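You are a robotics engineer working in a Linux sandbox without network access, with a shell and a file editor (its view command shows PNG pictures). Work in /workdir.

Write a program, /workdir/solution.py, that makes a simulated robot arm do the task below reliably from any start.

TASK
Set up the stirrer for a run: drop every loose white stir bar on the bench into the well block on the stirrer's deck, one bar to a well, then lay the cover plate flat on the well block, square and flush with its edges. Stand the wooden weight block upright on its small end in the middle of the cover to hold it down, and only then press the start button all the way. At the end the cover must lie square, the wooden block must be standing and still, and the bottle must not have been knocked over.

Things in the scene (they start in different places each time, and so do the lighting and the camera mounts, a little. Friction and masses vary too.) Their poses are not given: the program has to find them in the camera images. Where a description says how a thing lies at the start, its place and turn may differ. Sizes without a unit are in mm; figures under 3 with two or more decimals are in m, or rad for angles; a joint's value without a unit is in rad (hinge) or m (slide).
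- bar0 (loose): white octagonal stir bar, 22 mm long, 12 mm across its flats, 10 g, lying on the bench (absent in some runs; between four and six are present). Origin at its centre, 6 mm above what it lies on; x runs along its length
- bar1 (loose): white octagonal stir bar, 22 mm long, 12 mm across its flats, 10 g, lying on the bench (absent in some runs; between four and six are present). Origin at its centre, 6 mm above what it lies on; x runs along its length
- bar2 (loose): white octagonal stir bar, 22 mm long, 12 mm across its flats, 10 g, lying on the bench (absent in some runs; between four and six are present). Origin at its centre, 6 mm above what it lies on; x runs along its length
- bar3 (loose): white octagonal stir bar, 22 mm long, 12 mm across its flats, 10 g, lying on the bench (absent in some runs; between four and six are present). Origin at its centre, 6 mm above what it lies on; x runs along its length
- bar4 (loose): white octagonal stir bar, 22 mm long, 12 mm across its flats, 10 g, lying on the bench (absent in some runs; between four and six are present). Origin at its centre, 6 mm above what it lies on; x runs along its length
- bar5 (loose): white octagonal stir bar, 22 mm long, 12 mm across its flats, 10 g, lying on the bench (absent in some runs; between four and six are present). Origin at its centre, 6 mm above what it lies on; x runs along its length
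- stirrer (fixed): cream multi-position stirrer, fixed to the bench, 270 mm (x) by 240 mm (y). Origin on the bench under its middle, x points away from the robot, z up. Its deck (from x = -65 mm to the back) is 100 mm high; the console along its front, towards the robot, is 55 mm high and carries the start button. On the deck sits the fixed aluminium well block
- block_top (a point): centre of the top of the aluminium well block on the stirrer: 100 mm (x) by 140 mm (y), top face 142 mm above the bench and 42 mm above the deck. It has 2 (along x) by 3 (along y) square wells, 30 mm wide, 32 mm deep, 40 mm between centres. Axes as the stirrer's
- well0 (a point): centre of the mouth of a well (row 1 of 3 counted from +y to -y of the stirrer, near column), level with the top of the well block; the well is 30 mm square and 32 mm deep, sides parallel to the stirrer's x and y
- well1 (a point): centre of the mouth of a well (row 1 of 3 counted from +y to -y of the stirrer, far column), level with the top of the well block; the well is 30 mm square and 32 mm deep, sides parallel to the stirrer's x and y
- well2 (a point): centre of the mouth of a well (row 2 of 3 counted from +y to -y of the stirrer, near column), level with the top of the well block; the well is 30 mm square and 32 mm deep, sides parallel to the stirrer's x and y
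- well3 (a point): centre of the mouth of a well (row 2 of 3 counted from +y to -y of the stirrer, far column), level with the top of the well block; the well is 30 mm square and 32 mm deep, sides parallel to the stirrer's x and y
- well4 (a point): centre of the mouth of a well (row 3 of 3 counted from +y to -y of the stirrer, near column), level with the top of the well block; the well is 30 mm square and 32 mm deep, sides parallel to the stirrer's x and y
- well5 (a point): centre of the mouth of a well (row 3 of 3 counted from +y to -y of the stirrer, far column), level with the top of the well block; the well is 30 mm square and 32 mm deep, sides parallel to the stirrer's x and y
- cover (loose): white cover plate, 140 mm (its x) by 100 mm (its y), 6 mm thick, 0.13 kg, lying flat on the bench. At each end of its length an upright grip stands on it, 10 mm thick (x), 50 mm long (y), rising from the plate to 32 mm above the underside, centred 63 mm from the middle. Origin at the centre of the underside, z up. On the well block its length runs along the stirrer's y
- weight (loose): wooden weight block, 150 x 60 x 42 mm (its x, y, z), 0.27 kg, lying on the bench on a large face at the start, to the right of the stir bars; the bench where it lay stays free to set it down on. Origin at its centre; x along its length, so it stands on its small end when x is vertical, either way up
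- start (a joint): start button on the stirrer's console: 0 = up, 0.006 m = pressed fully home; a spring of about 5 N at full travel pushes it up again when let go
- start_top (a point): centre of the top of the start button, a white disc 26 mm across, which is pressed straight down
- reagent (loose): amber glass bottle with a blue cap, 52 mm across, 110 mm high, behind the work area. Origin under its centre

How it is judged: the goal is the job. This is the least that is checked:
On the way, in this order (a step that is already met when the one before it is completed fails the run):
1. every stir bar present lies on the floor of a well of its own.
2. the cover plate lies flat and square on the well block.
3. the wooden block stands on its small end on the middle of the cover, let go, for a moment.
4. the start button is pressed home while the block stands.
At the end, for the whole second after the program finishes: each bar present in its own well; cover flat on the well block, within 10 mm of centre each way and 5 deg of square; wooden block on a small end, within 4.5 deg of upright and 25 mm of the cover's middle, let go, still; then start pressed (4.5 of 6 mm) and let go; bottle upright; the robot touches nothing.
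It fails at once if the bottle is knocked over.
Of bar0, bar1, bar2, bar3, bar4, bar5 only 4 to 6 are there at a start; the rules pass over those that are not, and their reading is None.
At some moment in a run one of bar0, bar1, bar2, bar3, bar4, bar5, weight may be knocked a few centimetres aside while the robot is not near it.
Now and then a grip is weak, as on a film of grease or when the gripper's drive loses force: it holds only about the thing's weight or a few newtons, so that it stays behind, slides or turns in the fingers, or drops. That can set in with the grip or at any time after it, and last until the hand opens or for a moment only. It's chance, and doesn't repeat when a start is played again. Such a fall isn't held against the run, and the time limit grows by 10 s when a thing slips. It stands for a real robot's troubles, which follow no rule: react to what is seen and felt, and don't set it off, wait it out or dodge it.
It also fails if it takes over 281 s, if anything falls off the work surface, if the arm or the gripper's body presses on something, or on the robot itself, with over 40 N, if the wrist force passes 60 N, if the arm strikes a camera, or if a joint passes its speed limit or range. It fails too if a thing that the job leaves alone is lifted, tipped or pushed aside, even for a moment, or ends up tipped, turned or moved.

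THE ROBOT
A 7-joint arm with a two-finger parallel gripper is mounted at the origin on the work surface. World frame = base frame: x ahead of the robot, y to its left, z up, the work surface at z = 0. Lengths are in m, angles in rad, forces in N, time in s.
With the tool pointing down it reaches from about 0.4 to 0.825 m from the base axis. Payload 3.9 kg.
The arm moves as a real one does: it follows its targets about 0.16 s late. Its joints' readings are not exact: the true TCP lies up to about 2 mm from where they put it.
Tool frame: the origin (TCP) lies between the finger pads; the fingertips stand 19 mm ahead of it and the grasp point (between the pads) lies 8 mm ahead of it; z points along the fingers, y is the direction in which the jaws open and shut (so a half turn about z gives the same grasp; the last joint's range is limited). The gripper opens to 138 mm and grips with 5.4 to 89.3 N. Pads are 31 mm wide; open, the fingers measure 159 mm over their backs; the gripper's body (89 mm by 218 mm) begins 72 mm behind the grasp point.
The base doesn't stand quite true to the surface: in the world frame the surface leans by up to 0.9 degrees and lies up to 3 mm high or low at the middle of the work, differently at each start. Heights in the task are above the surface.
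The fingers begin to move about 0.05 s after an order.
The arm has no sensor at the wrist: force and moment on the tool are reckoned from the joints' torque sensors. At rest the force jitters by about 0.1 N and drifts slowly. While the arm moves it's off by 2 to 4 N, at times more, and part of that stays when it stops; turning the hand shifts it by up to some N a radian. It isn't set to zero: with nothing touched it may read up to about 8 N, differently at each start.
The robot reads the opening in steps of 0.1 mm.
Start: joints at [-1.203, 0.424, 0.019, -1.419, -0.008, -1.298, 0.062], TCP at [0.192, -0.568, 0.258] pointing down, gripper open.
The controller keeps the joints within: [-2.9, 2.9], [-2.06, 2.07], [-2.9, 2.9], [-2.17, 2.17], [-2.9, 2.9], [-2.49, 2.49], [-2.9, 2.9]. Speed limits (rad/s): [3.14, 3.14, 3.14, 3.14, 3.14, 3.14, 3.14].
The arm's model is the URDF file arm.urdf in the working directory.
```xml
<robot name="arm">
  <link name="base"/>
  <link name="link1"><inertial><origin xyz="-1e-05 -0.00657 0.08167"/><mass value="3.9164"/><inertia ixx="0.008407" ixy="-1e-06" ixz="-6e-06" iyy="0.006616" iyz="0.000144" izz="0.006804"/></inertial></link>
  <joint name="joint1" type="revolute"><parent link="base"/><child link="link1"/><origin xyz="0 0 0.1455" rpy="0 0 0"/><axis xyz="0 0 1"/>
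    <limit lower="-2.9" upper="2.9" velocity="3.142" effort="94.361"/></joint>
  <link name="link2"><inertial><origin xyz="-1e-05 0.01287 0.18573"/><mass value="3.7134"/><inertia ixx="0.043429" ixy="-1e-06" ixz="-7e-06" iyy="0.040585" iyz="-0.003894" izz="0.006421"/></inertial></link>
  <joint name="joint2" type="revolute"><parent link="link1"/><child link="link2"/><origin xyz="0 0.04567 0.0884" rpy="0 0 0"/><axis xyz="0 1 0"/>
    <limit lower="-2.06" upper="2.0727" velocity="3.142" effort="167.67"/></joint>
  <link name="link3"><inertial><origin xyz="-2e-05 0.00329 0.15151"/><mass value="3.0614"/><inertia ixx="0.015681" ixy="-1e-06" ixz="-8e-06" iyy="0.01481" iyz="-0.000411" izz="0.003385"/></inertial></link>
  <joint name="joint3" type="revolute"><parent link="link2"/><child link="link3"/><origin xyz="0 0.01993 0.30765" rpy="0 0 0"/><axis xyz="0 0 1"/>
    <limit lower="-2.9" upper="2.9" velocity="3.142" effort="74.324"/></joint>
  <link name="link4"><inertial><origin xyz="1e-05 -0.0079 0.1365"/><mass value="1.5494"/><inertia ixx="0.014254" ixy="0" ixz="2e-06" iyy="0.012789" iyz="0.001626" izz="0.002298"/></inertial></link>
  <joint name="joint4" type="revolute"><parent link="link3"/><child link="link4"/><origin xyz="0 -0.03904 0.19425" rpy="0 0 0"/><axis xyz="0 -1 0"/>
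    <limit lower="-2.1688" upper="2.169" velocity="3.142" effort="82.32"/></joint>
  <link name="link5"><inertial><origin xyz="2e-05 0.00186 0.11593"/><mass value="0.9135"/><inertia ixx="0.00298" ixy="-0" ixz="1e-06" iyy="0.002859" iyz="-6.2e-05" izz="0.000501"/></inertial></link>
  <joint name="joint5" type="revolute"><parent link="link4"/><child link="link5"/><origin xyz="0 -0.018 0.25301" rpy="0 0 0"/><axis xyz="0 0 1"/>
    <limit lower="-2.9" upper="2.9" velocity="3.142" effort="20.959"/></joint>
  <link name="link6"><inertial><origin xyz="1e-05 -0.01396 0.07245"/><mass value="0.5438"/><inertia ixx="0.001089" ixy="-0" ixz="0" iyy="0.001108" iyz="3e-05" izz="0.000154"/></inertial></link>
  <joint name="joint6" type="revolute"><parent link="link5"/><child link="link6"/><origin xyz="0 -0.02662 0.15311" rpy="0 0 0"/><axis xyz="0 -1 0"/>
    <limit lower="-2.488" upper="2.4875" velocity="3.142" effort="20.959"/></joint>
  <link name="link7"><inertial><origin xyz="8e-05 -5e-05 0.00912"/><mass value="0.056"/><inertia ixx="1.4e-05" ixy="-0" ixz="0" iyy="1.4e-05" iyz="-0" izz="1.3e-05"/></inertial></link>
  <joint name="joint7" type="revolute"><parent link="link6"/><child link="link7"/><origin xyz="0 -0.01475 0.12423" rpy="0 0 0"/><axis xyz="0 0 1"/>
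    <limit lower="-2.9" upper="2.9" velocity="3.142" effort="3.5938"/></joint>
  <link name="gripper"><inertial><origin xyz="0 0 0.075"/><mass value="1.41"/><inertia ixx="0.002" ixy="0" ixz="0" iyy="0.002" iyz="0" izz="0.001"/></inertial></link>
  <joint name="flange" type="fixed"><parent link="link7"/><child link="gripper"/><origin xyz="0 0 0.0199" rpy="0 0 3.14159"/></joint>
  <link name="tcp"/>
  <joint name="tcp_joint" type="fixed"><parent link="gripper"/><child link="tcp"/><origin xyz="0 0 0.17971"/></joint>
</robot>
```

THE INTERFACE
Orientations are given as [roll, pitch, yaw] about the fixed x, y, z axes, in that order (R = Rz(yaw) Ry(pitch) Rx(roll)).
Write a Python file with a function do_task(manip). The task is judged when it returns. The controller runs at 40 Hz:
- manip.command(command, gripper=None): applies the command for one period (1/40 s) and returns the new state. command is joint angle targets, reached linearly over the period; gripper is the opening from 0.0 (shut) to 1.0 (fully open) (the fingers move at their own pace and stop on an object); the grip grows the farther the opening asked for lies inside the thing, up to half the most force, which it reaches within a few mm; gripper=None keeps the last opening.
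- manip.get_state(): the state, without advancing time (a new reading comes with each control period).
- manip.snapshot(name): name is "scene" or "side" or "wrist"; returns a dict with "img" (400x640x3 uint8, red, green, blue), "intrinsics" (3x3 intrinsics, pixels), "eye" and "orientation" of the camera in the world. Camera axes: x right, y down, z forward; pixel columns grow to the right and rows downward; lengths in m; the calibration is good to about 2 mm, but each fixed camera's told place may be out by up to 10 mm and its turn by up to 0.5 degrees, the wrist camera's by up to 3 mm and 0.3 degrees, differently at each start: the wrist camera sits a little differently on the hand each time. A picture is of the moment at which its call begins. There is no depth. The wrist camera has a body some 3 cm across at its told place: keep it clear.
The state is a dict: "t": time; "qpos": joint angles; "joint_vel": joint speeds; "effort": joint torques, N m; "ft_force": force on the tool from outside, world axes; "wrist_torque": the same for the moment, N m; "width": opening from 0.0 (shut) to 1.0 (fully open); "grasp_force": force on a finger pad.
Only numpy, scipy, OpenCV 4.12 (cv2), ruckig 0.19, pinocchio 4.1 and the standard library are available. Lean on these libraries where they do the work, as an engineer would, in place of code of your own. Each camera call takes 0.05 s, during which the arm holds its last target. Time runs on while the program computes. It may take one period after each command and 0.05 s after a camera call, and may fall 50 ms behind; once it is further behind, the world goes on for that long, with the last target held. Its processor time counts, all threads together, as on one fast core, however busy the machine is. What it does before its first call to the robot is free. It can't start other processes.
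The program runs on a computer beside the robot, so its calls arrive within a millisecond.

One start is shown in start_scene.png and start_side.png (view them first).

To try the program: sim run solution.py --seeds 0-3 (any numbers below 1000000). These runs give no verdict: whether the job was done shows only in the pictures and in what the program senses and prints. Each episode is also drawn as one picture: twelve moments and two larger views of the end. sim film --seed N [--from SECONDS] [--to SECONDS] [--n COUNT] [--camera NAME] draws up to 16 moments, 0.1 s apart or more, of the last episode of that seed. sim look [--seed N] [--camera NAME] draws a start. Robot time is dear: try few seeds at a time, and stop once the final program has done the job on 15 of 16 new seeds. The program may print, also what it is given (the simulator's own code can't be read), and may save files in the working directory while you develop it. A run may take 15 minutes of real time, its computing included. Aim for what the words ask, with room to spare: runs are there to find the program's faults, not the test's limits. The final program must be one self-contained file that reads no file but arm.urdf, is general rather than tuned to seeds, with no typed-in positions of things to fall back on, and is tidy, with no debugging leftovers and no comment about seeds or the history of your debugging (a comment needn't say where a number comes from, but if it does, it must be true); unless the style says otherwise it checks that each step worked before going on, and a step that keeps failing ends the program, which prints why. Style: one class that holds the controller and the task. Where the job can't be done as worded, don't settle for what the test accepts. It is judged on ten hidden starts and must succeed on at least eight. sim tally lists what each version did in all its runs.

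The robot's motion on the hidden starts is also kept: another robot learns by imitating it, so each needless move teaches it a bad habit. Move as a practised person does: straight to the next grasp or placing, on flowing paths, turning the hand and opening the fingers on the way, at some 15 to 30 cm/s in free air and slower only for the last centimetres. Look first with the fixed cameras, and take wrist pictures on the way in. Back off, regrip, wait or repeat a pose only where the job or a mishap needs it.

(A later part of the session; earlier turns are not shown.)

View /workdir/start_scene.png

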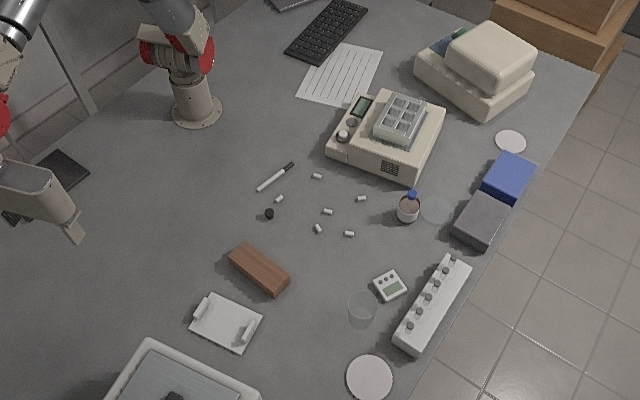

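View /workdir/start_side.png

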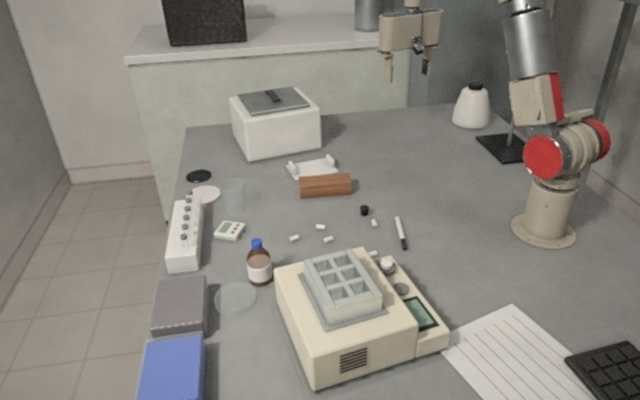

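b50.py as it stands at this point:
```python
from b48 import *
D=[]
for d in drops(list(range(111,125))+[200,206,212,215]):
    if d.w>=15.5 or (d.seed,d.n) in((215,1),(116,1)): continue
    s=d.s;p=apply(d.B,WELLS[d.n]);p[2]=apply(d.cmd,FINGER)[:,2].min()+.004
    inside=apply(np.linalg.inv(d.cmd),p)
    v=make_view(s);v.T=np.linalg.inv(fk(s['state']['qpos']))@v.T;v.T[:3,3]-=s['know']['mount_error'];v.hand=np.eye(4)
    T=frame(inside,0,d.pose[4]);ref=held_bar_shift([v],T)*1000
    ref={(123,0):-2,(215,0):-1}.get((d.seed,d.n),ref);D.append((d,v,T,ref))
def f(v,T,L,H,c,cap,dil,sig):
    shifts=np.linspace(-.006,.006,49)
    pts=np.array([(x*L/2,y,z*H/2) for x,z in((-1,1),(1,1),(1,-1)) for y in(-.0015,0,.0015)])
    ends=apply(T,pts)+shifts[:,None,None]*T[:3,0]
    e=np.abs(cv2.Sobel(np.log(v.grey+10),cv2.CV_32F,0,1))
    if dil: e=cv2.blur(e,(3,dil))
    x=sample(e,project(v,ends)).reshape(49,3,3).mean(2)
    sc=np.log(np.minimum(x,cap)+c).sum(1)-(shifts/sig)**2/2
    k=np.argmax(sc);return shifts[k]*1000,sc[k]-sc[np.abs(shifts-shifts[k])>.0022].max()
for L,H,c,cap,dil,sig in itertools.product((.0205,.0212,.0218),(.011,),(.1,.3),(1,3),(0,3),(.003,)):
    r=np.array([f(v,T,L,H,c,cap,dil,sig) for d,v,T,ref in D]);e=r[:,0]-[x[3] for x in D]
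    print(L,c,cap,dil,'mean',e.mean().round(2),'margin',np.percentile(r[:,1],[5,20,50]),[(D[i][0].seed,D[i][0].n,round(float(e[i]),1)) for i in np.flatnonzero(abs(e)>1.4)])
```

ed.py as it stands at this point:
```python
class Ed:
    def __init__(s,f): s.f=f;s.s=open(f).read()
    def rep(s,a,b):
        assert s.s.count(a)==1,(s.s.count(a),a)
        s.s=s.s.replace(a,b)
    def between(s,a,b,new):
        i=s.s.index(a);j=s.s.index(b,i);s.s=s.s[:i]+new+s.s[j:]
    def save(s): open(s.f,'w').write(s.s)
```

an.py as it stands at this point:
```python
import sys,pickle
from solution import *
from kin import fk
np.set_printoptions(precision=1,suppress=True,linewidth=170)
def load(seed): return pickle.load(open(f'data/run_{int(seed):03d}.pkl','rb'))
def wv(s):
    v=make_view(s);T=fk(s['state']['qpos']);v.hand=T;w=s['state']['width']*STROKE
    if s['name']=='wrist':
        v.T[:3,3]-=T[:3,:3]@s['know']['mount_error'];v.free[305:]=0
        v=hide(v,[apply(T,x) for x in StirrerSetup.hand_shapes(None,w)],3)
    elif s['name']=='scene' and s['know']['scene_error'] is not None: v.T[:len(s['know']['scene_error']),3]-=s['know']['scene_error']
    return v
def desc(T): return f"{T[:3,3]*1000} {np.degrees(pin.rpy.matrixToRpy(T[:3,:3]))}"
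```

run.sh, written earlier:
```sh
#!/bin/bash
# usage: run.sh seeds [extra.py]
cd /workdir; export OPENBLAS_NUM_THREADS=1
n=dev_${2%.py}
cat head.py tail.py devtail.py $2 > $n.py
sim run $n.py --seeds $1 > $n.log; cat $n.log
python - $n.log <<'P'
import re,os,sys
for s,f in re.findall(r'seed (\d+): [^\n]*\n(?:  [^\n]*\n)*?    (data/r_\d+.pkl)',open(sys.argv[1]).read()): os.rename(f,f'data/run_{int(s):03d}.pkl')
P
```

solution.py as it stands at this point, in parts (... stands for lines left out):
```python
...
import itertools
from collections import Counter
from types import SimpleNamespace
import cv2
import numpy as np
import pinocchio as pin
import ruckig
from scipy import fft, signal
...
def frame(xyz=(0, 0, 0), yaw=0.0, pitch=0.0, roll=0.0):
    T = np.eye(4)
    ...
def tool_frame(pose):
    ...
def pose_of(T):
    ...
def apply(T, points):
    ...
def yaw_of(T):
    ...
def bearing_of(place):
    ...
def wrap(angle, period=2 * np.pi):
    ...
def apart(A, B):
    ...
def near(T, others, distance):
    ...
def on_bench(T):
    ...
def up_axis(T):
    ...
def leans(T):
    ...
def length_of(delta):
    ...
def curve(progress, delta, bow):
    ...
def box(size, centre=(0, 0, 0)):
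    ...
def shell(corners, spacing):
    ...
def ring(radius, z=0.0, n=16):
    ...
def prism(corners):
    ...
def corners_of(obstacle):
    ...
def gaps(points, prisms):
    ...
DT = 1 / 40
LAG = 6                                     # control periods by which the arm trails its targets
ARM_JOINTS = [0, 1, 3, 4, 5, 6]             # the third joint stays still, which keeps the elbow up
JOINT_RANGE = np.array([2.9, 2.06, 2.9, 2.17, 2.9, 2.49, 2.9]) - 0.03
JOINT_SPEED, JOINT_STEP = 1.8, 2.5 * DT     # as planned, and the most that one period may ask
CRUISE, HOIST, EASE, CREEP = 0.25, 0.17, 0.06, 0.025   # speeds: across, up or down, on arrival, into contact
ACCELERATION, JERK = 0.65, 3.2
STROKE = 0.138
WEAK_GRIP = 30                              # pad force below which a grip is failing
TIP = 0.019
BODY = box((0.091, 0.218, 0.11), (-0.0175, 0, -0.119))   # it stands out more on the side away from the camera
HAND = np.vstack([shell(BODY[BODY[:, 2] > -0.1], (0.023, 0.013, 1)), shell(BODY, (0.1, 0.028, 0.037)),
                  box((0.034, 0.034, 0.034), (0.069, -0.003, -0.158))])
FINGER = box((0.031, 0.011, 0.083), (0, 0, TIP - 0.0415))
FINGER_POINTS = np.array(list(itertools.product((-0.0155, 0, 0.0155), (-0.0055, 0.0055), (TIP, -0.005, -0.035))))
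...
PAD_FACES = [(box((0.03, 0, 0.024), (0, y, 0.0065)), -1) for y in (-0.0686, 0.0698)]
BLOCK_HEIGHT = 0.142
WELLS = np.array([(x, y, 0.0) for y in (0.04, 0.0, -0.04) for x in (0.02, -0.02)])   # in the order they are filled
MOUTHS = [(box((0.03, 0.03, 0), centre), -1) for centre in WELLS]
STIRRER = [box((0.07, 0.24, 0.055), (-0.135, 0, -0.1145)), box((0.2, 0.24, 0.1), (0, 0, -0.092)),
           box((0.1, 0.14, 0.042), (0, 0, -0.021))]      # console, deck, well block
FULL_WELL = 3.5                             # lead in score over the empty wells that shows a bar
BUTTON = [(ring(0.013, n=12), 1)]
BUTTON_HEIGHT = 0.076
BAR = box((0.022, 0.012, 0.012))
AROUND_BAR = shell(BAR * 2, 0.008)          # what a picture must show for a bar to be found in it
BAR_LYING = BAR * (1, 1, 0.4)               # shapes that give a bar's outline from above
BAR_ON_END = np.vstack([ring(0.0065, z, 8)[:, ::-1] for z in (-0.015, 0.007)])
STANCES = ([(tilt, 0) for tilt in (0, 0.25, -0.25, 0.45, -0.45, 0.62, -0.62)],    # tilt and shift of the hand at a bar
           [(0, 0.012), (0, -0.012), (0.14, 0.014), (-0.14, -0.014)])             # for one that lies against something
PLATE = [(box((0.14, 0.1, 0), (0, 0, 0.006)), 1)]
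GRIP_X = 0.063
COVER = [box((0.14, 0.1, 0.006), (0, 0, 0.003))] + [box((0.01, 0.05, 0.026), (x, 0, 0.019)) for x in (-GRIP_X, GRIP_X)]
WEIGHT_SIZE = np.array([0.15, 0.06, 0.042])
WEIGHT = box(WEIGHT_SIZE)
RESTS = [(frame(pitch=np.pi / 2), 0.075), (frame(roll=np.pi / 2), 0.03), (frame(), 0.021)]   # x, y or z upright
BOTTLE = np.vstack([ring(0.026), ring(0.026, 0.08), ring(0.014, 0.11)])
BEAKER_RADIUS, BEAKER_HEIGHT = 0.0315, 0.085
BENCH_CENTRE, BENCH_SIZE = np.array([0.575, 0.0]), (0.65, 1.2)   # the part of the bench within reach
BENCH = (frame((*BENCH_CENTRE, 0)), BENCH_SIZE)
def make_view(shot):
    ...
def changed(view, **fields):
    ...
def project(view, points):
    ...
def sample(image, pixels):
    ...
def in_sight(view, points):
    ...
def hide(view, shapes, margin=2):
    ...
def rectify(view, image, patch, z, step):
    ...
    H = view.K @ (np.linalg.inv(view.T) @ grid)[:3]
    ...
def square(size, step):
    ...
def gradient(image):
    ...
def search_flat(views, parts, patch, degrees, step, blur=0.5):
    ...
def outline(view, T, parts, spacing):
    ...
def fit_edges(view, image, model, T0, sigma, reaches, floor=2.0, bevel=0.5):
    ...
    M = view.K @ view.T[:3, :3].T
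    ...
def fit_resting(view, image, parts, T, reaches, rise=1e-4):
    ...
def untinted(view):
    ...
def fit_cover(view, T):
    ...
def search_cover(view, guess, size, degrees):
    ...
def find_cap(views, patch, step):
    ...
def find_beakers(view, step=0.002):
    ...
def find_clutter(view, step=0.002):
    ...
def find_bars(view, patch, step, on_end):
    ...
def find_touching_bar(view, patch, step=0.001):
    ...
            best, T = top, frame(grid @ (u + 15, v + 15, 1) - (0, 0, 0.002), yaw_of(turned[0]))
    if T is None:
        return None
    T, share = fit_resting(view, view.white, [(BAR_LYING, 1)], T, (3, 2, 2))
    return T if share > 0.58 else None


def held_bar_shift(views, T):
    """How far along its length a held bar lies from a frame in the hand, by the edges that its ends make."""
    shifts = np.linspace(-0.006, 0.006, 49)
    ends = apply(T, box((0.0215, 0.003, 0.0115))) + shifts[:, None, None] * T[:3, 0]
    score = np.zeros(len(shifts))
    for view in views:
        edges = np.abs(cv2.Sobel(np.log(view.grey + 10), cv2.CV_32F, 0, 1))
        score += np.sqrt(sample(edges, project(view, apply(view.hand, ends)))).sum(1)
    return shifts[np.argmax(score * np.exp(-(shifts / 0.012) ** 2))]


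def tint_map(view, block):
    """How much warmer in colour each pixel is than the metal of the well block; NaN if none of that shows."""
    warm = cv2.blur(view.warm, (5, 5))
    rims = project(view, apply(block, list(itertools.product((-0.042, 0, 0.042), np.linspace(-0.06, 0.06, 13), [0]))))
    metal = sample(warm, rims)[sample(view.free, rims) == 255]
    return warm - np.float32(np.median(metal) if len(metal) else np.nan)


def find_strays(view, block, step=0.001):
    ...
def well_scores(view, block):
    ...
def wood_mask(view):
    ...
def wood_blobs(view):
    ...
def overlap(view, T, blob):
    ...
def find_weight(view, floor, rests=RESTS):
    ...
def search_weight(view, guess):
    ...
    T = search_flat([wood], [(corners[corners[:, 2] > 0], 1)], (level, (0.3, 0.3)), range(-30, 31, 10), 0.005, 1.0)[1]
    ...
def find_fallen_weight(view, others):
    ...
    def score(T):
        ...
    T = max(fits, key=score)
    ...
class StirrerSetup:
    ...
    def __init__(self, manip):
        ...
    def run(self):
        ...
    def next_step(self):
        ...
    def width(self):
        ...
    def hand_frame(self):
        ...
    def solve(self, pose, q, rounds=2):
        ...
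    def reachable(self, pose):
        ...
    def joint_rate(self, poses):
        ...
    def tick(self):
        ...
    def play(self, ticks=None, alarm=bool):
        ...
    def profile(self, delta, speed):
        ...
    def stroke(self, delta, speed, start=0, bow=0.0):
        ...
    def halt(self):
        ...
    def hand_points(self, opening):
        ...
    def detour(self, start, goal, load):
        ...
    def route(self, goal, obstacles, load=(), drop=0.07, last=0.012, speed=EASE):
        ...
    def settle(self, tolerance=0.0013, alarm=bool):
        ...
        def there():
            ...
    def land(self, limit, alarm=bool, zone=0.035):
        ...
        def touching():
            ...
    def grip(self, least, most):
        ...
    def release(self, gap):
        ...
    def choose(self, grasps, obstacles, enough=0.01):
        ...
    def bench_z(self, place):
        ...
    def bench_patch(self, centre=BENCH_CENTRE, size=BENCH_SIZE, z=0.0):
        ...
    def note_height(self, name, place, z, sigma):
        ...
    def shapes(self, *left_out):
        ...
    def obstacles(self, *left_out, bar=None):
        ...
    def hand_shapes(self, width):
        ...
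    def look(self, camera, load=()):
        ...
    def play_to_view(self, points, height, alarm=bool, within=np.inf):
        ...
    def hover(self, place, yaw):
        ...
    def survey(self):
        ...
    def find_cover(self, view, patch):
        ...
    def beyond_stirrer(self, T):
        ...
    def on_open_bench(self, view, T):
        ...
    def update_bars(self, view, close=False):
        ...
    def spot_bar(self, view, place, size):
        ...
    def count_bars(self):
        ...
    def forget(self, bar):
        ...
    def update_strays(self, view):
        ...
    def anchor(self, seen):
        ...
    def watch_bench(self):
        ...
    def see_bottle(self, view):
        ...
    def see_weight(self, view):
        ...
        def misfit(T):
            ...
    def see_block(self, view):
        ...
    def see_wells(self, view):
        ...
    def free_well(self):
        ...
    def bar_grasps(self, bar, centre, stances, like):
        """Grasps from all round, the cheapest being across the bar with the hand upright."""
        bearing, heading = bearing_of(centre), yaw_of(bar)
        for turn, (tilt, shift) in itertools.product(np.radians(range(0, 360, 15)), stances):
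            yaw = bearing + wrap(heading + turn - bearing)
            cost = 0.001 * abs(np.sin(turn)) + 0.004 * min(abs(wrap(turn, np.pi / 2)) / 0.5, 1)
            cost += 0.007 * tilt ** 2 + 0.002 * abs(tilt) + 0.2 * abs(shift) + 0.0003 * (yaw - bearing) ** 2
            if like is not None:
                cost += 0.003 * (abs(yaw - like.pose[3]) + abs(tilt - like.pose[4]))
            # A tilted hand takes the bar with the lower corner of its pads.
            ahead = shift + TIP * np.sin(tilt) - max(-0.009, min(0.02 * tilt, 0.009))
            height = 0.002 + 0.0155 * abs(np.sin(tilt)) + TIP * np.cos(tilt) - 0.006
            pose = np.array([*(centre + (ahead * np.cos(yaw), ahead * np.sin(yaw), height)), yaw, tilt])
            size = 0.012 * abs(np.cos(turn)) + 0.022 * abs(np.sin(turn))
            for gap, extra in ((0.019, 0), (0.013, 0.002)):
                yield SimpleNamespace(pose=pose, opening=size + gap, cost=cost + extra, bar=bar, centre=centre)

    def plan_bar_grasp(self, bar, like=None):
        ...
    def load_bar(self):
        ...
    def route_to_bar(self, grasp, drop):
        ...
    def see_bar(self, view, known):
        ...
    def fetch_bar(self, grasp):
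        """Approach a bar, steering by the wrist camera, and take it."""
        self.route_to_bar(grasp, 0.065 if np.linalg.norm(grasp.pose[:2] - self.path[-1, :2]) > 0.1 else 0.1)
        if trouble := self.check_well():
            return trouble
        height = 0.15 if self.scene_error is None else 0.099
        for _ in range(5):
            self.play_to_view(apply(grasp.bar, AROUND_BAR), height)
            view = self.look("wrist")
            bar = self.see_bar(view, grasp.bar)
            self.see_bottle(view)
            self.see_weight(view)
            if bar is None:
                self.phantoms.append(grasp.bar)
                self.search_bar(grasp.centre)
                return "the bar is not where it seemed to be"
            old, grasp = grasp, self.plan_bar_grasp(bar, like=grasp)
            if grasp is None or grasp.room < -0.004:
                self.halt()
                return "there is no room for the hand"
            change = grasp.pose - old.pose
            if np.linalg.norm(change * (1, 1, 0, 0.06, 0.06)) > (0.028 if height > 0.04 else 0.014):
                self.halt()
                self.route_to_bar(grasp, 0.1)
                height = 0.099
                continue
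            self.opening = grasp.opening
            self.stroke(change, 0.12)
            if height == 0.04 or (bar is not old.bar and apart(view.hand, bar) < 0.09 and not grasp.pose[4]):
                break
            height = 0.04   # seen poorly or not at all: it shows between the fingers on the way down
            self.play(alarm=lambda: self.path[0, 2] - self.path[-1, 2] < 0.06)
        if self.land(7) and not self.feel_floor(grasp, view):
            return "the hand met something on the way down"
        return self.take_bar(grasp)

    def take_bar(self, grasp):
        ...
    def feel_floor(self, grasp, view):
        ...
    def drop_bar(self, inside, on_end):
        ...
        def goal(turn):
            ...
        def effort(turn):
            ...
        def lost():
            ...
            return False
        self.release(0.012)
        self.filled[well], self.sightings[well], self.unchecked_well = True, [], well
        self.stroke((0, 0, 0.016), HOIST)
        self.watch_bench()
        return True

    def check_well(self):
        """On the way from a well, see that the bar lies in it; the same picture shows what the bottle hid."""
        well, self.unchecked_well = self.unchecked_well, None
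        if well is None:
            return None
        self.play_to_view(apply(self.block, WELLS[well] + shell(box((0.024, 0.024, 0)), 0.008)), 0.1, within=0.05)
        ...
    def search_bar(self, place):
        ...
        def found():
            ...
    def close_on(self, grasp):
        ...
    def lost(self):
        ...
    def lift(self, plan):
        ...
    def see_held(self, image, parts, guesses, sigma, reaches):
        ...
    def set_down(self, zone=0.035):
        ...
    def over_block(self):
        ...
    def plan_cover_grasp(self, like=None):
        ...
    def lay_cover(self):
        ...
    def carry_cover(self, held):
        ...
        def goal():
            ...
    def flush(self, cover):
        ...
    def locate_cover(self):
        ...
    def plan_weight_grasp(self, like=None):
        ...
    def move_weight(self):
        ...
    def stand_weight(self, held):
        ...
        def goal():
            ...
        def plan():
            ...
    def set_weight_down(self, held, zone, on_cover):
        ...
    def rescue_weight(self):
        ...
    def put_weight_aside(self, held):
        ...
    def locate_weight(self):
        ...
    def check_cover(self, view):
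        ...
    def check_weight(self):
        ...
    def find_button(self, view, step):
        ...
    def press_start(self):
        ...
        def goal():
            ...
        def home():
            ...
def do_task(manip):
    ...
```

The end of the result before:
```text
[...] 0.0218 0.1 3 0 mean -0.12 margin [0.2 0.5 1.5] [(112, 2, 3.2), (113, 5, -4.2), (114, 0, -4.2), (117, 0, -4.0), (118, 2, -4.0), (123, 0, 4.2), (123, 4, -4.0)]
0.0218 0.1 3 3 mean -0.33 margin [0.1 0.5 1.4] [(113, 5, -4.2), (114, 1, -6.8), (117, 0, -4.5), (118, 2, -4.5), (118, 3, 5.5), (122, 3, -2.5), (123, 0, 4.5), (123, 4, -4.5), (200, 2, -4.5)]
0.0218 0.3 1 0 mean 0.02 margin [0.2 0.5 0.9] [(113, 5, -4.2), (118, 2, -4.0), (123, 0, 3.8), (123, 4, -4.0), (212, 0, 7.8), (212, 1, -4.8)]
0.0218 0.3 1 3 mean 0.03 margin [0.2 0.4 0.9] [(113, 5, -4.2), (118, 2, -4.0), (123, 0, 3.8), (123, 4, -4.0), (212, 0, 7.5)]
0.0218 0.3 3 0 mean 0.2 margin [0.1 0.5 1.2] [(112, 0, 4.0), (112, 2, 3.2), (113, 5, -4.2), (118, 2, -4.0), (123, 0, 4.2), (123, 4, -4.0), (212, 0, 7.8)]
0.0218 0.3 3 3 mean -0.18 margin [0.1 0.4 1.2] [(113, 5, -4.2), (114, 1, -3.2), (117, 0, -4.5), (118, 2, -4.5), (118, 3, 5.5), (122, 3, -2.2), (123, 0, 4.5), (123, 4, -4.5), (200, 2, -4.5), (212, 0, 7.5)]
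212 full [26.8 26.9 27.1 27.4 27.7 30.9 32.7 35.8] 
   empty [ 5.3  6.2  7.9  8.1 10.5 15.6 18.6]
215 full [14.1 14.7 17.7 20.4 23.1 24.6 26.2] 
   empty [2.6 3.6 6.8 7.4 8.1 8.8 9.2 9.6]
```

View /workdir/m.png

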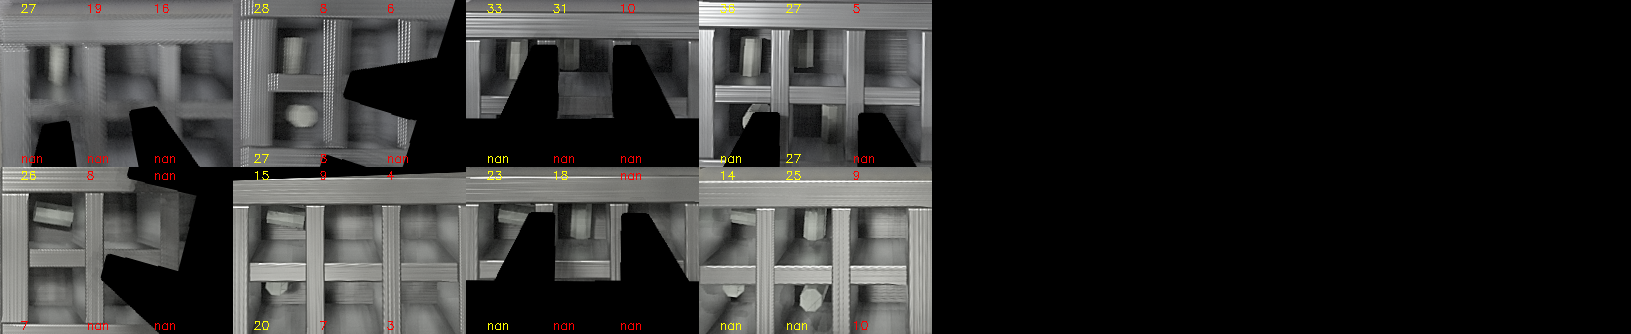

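```bash
cd /workdir && export OPENBLAS_NUM_THREADS=1; cat >> b50.py <<'E'
print('none',np.sort(np.abs([x[3] for x in D]))[-8:])
def g(v,T,L,gain,sig):
    shifts=np.linspace(-.007,.007,57)
    ends=apply(T,box((L,.003,.0115)))+shifts[:,None,None]*T[:3,0]
    e=np.abs(cv2.Sobel(np.log(v.grey+10),cv2.CV_32F,0,1))
    sc=gain*np.sqrt(sample(e,project(v,ends))).sum(1)-(shifts/sig)**2/2
    return np.average(shifts,weights=np.exp(sc-sc.max()))*1000
for L,gain,sig in itertools.product((.0212,.0216),(1,1.5,2.5),(.002,.003)):
    e=np.array([g(v,T,L,gain,sig)-ref for d,v,T,ref in D]);print(L,gain,sig,e.mean().round(2),e.std().round(2),np.sort(abs(e))[-7:])
E
python b50.py | tail -13; cat fake.py
```

```text
none [2.3 2.5 2.5 2.5 2.8 3.3 4.  5.8]
0.0212 1 0.002 0.12 0.93 [1.1 1.2 1.2 1.4 2.4 2.9 5.5]
0.0212 1 0.003 -0.02 0.93 [1.5 1.5 1.8 2.7 3.  3.2 3.2]
0.0212 1.5 0.002 0.08 0.78 [0.9 1.  1.2 1.7 2.5 3.2 3.8]
0.0212 1.5 0.003 -0.08 1.05 [1.3 1.4 1.8 2.4 3.4 4.2 4.7]
0.0212 2.5 0.002 -0.05 1.01 [0.7 0.9 1.2 1.3 3.6 4.6 5. ]
0.0212 2.5 0.003 -0.16 1.3 [1.8 1.8 2.9 3.8 4.3 5.2 5.4]
0.0216 1 0.002 0.06 0.84 [0.8 0.9 1.  1.1 2.8 2.9 4.8]
0.0216 1 0.003 -0.05 0.77 [0.9 1.  1.9 2.1 2.4 2.6 3.1]
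0.0216 1.5 0.002 0.0 0.6 [0.5 0.7 1.1 1.6 1.8 1.8 3.3]
0.0216 1.5 0.003 -0.09 0.85 [0.7 0.9 1.  1.1 3.3 3.4 4.3]
0.0216 2.5 0.002 -0.06 0.81 [0.4 0.4 0.4 0.8 2.8 3.8 4.4]
0.0216 2.5 0.003 -0.09 1.0 [0.8 0.8 0.9 1.3 3.9 4.3 5.2]
# kinematic dry run on a saved start: catches coding errors without robot time
import sys,pickle,numpy as np,time
from solution import *
import solution
from kin import fk
d=pickle.load(open(f'data/start_{int(sys.argv[1]):03d}.pkl','rb'))
class M:
    def __init__(s): s.st=dict(d['state']);s.n=0;s.t=time.process_time();s.Q=[]
    def get_state(s): return s.st
    def command(s,q,g):
        s.n+=1;s.dev=max(getattr(s,'dev',0),np.linalg.norm(fk(q)[:3,3]-job.path[0,:3]));s.Q.append(q);s.st=dict(s.st,grasp_force=45*job.gripping,qpos=q.copy(),t=s.n/40,width=max(g,(job.opening+.01)/.138) if job.gripping else g);return s.st
    def snapshot(s,n): return d[n]
m=M();job=StirrerSetup(m);job.gripping=False
g0=job.grip;r0=job.release
def grip(*a): job.gripping=True;g0(*a);return True
def release(o): job.gripping=False;r0(o)
job.grip=grip;job.release=release
job.survey();job.scene_error=np.zeros(3)
job.update_bars=lambda *a,**k:None;job.see_block=lambda v:job.heights.update(block=np.zeros(4));job.see_bottle=lambda v:None;job.watch_bench=lambda:None;job.update_strays=lambda v:None;job.check_weight=lambda:None
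solution.find_weight=lambda *a:None;solution.fit_resting=lambda v,i,p,T,*a:(T,1);solution.search_flat=lambda v,p,patch,*a:(1,patch[0].copy());job.survey=lambda:None;job.see_held=lambda i,p,g,*a:(job.eye,None);job.find_button=lambda *a:(0,job.button);job.spot_bar=lambda v,p,s:frame(p,yaw_of(min(B0,key=lambda b:apart(b,frame(p)))));B0=list(job.bars);job.see_wells=lambda v:np.full(6,20)
job.press_start=(lambda f:lambda:(f(),setattr(job,'pressed',True))[1])(job.press_start)
pb=job.plan_bar_grasp
def plan(b,like=None):
    g=pb(b,like)
    if like is not None and g is not None: print('   grasp room %.0f turn %.0f tilt %.2f yaw %.0f'%(g.room*1000,np.degrees(wrap(g.pose[3]-yaw_of(b),np.pi)),g.pose[4],np.degrees(g.pose[3]))) if g.cost>.003 or g.room<.008 else 0
    return g
job.plan_bar_grasp=plan
import builtins;solution.print=lambda *a:None if str(a[0]).startswith('DBG') else builtins.print(*a)
job.run()
Q=np.array(m.Q);print('   ',(np.abs(np.diff(Q,axis=0)).max(0)*40).round(1),np.abs(Q).max(0).round(2))
print('q6 %.2f dev %.0f'%(Q[:,5].max(),m.dev*1000))
```

```bash
cd /workdir && export OPENBLAS_NUM_THREADS=1; cat > e1.py <<'E'
from ed import Ed
e=Ed('head.py')
e.between('''def held_bar_shift(views, T):''','''def tint_map(view, block):''','''def held_bar_shift(views, T):
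    """How far along its length a held bar lies from a frame in the hand, weighing each shift by its ends' edges."""
    shifts = np.linspace(-0.007, 0.007, 57)
    ends = apply(T, box((0.0216, 0.003, 0.0115))) + shifts[:, None, None] * T[:3, 0]
    score = -(shifts / 0.0022) ** 2 / 2
    for view in views:
        edges = np.abs(cv2.Sobel(np.log(view.grey + 10), cv2.CV_32F, 0, 1))
        score += np.sqrt(sample(edges, project(view, apply(view.hand, ends)))).sum(1)
    return np.average(shifts, weights=np.exp(score - score.max()))


''')
e.save()
E
python e1.py
python - <<'E'
s=open('fake.py').read()
a=s.index("pb=job.plan_bar_grasp");b=s.index("import builtins")
s=s[:a]+'''tb=job.take_bar;G=[]
def take(g):
    G.append((round(abs(np.degrees(wrap(g.pose[3]-yaw_of(g.bar),np.pi)))),round(float(g.pose[4]),2),round(float(g.room*1000))));return tb(g)
job.take_bar=take;job.see_weight=lambda v:None;solution.search_weight=lambda v,T:T;solution.held_bar_shift=lambda *a:0
'''+s[b:]+"\nprint('G',G,m.n/40,np.abs(np.diff(Q[:,6])).sum(),np.abs(np.diff(Q,axis=0)).max()*40,m.dev,sep='|')\n"
open('fake2.py','w').write(s)
E
cat > b51.sh <<'E'
cat head.py tail.py > solution.py
seq 0 23 | xargs -P 6 -I{} sh -c 'python fake2.py {} 2>&1 | tail -1' > g.txt
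python - <<'P'
import numpy as np
L=[l.split('|') for l in open('g.txt') if l.startswith('G')];print(len(L))
G=np.array(sum([eval(l[1]) for l in L],[]));x=np.array([[float(a) for a in l[2:]] for l in L])
print('time,q7 travel',x.mean(0)[:2].round(1),'max rate, dev',x.max(0)[2:].round(3))
for name,m in(('upright',G[:,1]==0),('tilt .25',(abs(G[:,1])>0)&(abs(G[:,1])<.3)),('tilt>.3',abs(G[:,1])>.3)): print(name,{t:int((G[m,0]==t).sum()) for t in range(0,91,15)})
print('room',np.sort(G[:,2])[:14])
P
E
bash b51.sh
python - <<'E'
from ed import Ed
e=Ed('tail.py')
e.rep('''cost = 0.001 * abs(np.sin(turn)) + 0.004''','''cost = (0.001 + 0.008 * abs(tilt)) * abs(np.cos(turn)) + 0.004''')
e.rep('''"""Grasps from all round, the cheapest being across the bar with the hand upright."""''','''"""Grasps from all round; the cheapest has the hand upright and takes the bar by its ends, which centres it."""''')
e.save()
E
bash b51.sh
```

```text
24
time,q7 travel [53.6 12.8] max rate, dev [2.5   0.007]
upright {0: 69, 15: 2, 30: 1, 45: 0, 60: 1, 75: 1, 90: 28}
tilt .25 {0: 9, 15: 1, 30: 1, 45: 0, 60: 0, 75: 0, 90: 3}
tilt>.3 {0: 1, 15: 1, 30: 1, 45: 0, 60: 0, 75: 2, 90: 0}
room [ 8.  8.  8.  9.  9.  9.  9. 10. 10. 10. 10. 10. 10. 10.]
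24
time,q7 travel [53.4 12.1] max rate, dev [2.5   0.003]
upright {0: 30, 15: 1, 30: 0, 45: 1, 60: 1, 75: 3, 90: 67}
tilt .25 {0: 1, 15: 2, 30: 0, 45: 1, 60: 0, 75: 0, 90: 9}
tilt>.3 {0: 0, 15: 0, 30: 0, 45: 0, 60: 0, 75: 3, 90: 2}
room [ 6.  8.  8.  8.  8.  9.  9.  9. 10. 10. 10. 10. 10. 10.]
```

```bash
cd /workdir && export OPENBLAS_NUM_THREADS=1; sed -i 's/cost = (0.001 + 0.008 \* abs(tilt))/cost = (0.002 + 0.008 * abs(tilt))/' tail.py; bash b51.sh; cat > rel.py <<'E'
import sys as _s
_r = StirrerSetup.release
def at_release(self): self.look("wrist")
def release(self, gap):
    if _s._getframe(1).f_code.co_name == 'drop_bar': at_release(self)
    return _r(self, gap)
StirrerSetup.release = release
_h = held_bar_shift
def held_bar_shift(*a):
    x = _h(*a); print('shift', round(x * 1000, 1)); return x
def HOOK(job, g):
    if job.covered: print('heights', np.round(np.array(job.block_heights) * 1000, 1)); raise RuntimeError('enough')
    return g
E
./run.sh 206,212,215 rel.py | grep -v "^      "; cat > b52.py <<'E'
from an import *
rows=[]
for seed in sys.argv[1:]:
    r=load(seed);S=r['shots'];a=[];b=[]
    for i,s in enumerate(S):
        if s['who']!='at_release': continue
        k=s['know'];n=int(k['filled'].sum());v=wv(s);B=k['block']
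        c=S[i-1];q=np.array(c['state']['qpos']);vel=(fk(q+np.array(c['state']['joint_vel'])*.01)[:3,3]-fk(q)[:3,3])*1e5
        F,sh=fit_edges(v,v.grey,outline(v,B,MOUTHS,4),B,(.003,.003,1e-5,1e-4,1e-4,.002),(5,3,2))
        print(seed,n,'w',round(s['state']['width']*138),'tilt',round(pose_of(v.hand)[4],2),'close pic',(fk(q)[:3,3]-v.hand[:3,3])*1000,vel.round(),'dt',round(s['state']['t']-c['state']['t'],2),'refit',(np.linalg.inv(B)@F)[:2,3]*1000,round(sh,2),'well in hand',apply(np.linalg.inv(v.hand),apply(F,WELLS[n]))*1000)
        u,w=np.int32(project(v,apply(B,WELLS[n])));o=np.array([u-55,w-60]);im=cv2.resize(cv2.normalize(s['img'][o[1]:o[1]+120,o[0]:o[0]+110,::-1],None,0,300,cv2.NORM_MINMAX),None,fx=2.2,fy=2.2,interpolation=cv2.INTER_CUBIC)
        for p in (project(v,apply(B,MOUTHS[n][0]))-o+.5)*2.2: cv2.circle(im,tuple(np.int32(p)),2,(0,255,0),-1)
        a.append(im)
        x=[x for x in S[i:] if x['who']=='check_well'][0]
        b.append(cv2.resize(rectify(wv(x),x['img'][:,:,::-1].copy(),(B@frame(yaw=-np.pi/2),(.14,.1)),-.024,.0006)[0][::-1],(242,170)))
    rows+=[np.hstack((a+[a[0]*0]*6)[:6]),np.hstack((b+[b[0]*0]*6)[:6])]
cv2.imwrite('m.png',np.vstack(rows))
E
python b52.py 206 212 215
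```

View /workdir/m.png

```text
24
time,q7 travel [53.4 12. ] max rate, dev [2.5   0.003]
upright {0: 26, 15: 1, 30: 0, 45: 1, 60: 1, 75: 4, 90: 70}
tilt .25 {0: 1, 15: 2, 30: 0, 45: 1, 60: 0, 75: 0, 90: 9}
tilt>.3 {0: 0, 15: 0, 30: 0, 45: 0, 60: 0, 75: 3, 90: 2}
room [ 6.  8.  8.  8.  8.  9.  9.  9. 10. 10. 10. 10. 10. 10.]
seed 206: ran (41.78 s, 0.2 s of it while the program computed)
  peaks (forces smoothed over 0.04 s; joint_speed as a share of its limit): {'wrist_N': 12.32, 'joint_speed': 0.53}
  printed:
    shift -0.1
    26.4 s, load_bar: the bar slipped
    shift 0.0
    heights [138.1 137.2 139.  138.9 136.8 138.3 138.8]
    el.py", line 1497, in move_weight
    RuntimeError: enough
    
    plane [-0.0026 -0.0006 -0.0035] 2 filled 4 [12.1, 10.8, 10.6, 10.1, 0.0, 0.0]
    weak [(24.9, 11, 33)] slow [(26.5, 'watch_bench', 100, 0, 17)]
    data/r_1799227887782379153.pkl
seed 212: ran (41.16 s, 0.08 s of it while the program computed)
  peaks (forces smoothed over 0.04 s; joint_speed as a share of its limit): {'wrist_N': 15.44, 'joint_speed': 0.33}
  printed:
    5.9 s, load_bar: the bar slipped
    shift 1.2
    heights [143.  142.7 143.7 144.6 141.7 142.1 142.6]
    el.py", line 1497, in move_weight
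    RuntimeError: enough
    
    plane [0.0004 0.0002 0.001 ] 2 filled 4 [21.5, 19.5, 23.2, 27.7, 0.0, 0.0]
    weak [(4.3, 22, 31)] slow [(11.6, 'watch_bench', 72, 0, 26), (17.6, 'watch_bench', 64, 0, 20), (23.8, 'watch_bench', 84, 0, 19), (30.1, 'watch_bench', 68, 0, 2)]
    data/r_1799227884540575690.pkl
seed 215: ran (48.59 s, 0.19 s of it while the program computed)
  peaks (forces smoothed over 0.04 s; joint_speed as a share of its limit): {'wrist_N': 21.03, 'joint_speed': 0.54}
  printed:
    heights [138.1 138.1 137.3 139.4 138.6 138.4]
    el.py", line 1497, in move_weight
    RuntimeError: enough
    
    plane [-0.0017 -0.0142 -0.0065] 3 filled 4 [11.4, 15.1, 12.9, 14.4, 0.0, 0.0]
    weak [(26.9, 22, 27)] slow [(11.3, 'fetch_bar', 104, 0, 12), (18.6, 'watch_bench', 112, 0, 52), (21.2, 'fetch_bar', 119, 0, 26), (23.2, 'fetch_bar', 92, 5, 21), (23.5, 'fetch_bar', 104, 0, 1), (30.4, 'watch_bench', 69, 0, 24), (33.5, 'fetch_bar', 76, 0, 44)]
    data/r_1799227882539569769.pkl
seed 206 drawn, picture: /workdir/pics/film_98_206.png
seed 212 drawn, picture: /workdir/pics/film_98_212.png
seed 215 drawn, picture: /workdir/pics/film_98_215.png
3 run
206 0 w 11 tilt 0.0 close pic [-0.5  0.  13.3] [ -9.  23. -38.] dt 0.73 refit [ 0.  -0.2] 0.45 well in hand [ 0.2 -0.9 22.5]
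206 1 w 20 tilt -0.0 close pic [-3.9  3.5 14.1] [  3.   0. -34.] dt 0.9 refit [ 0.1 -0.1] 0.91 well in hand [-0.1 -0.9 22.2]
206 2 w 21 tilt 0.0 close pic [-3.6  2.1 13.1] [ 32.  -7. -28.] dt 0.82 refit [-0.3  0.1] 0.93 well in hand [ 0.7 -1.1 22.4]
206 3 w 11 tilt -0.0 close pic [-2.5  0.4 12.4] [-11.  25. -32.] dt 0.65 refit [ 0.  -0.1] 0.92 well in hand [-1.5 -0.2 22.6]
212 0 w 21 tilt 0.25 close pic [-4.9  6.7 13. ] [ 34. -13. -25.] dt 0.73 refit [-0.2  0.4] 0.76 well in hand [ 4.9 -1.2 24.9]
212 1 w 11 tilt -0.0 close pic [-4.5  2.4 12.3] [ 26.  -2. -26.] dt 0.75 refit [-0.3  0.2] 0.46 well in hand [ 2.2 -1.2 22.5]
212 2 w 21 tilt 0.0 close pic [-3.4 -0.2 13.4] [  9.  -3. -33.] dt 0.72 refit [-0.1  0. ] 0.82 well in hand [ 0.5 -0.9 22.6]
212 3 w 21 tilt -0.0 close pic [-2.9 -0.  12.4] [  6.  10. -30.] dt 0.65 refit [-0.2 -0.1] 0.9 well in hand [-1.5  0.1 22.7]
215 0 w 21 tilt 0.0 close pic [-1.3  2.8 13.6] [ -8. -14. -11.] dt 0.45 refit [0.1 0. ] 0.9 well in hand [ 0.9  0.  23.2]
215 1 w 21 tilt -0.0 close pic [-3.6 -0.5 12. ] [ 18.   6. -27.] dt 0.68 refit [0.5 0.6] 0.35 well in hand [-0.2 -0.1 22.8]
215 2 w 22 tilt -0.25 close pic [-3.   2.6 14.1] [ -6.  -0. -42.] dt 0.72 refit [0.  0.1] 0.94 well in hand [-10.4  -0.6  23.8]
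215 3 w 20 tilt -0.14 close pic [-0.1  4.4 15.6] [  0.   4. -21.] dt 0.52 refit [ 0. -0.] 0.92 well in hand [10.6  0.5 26.9]
```

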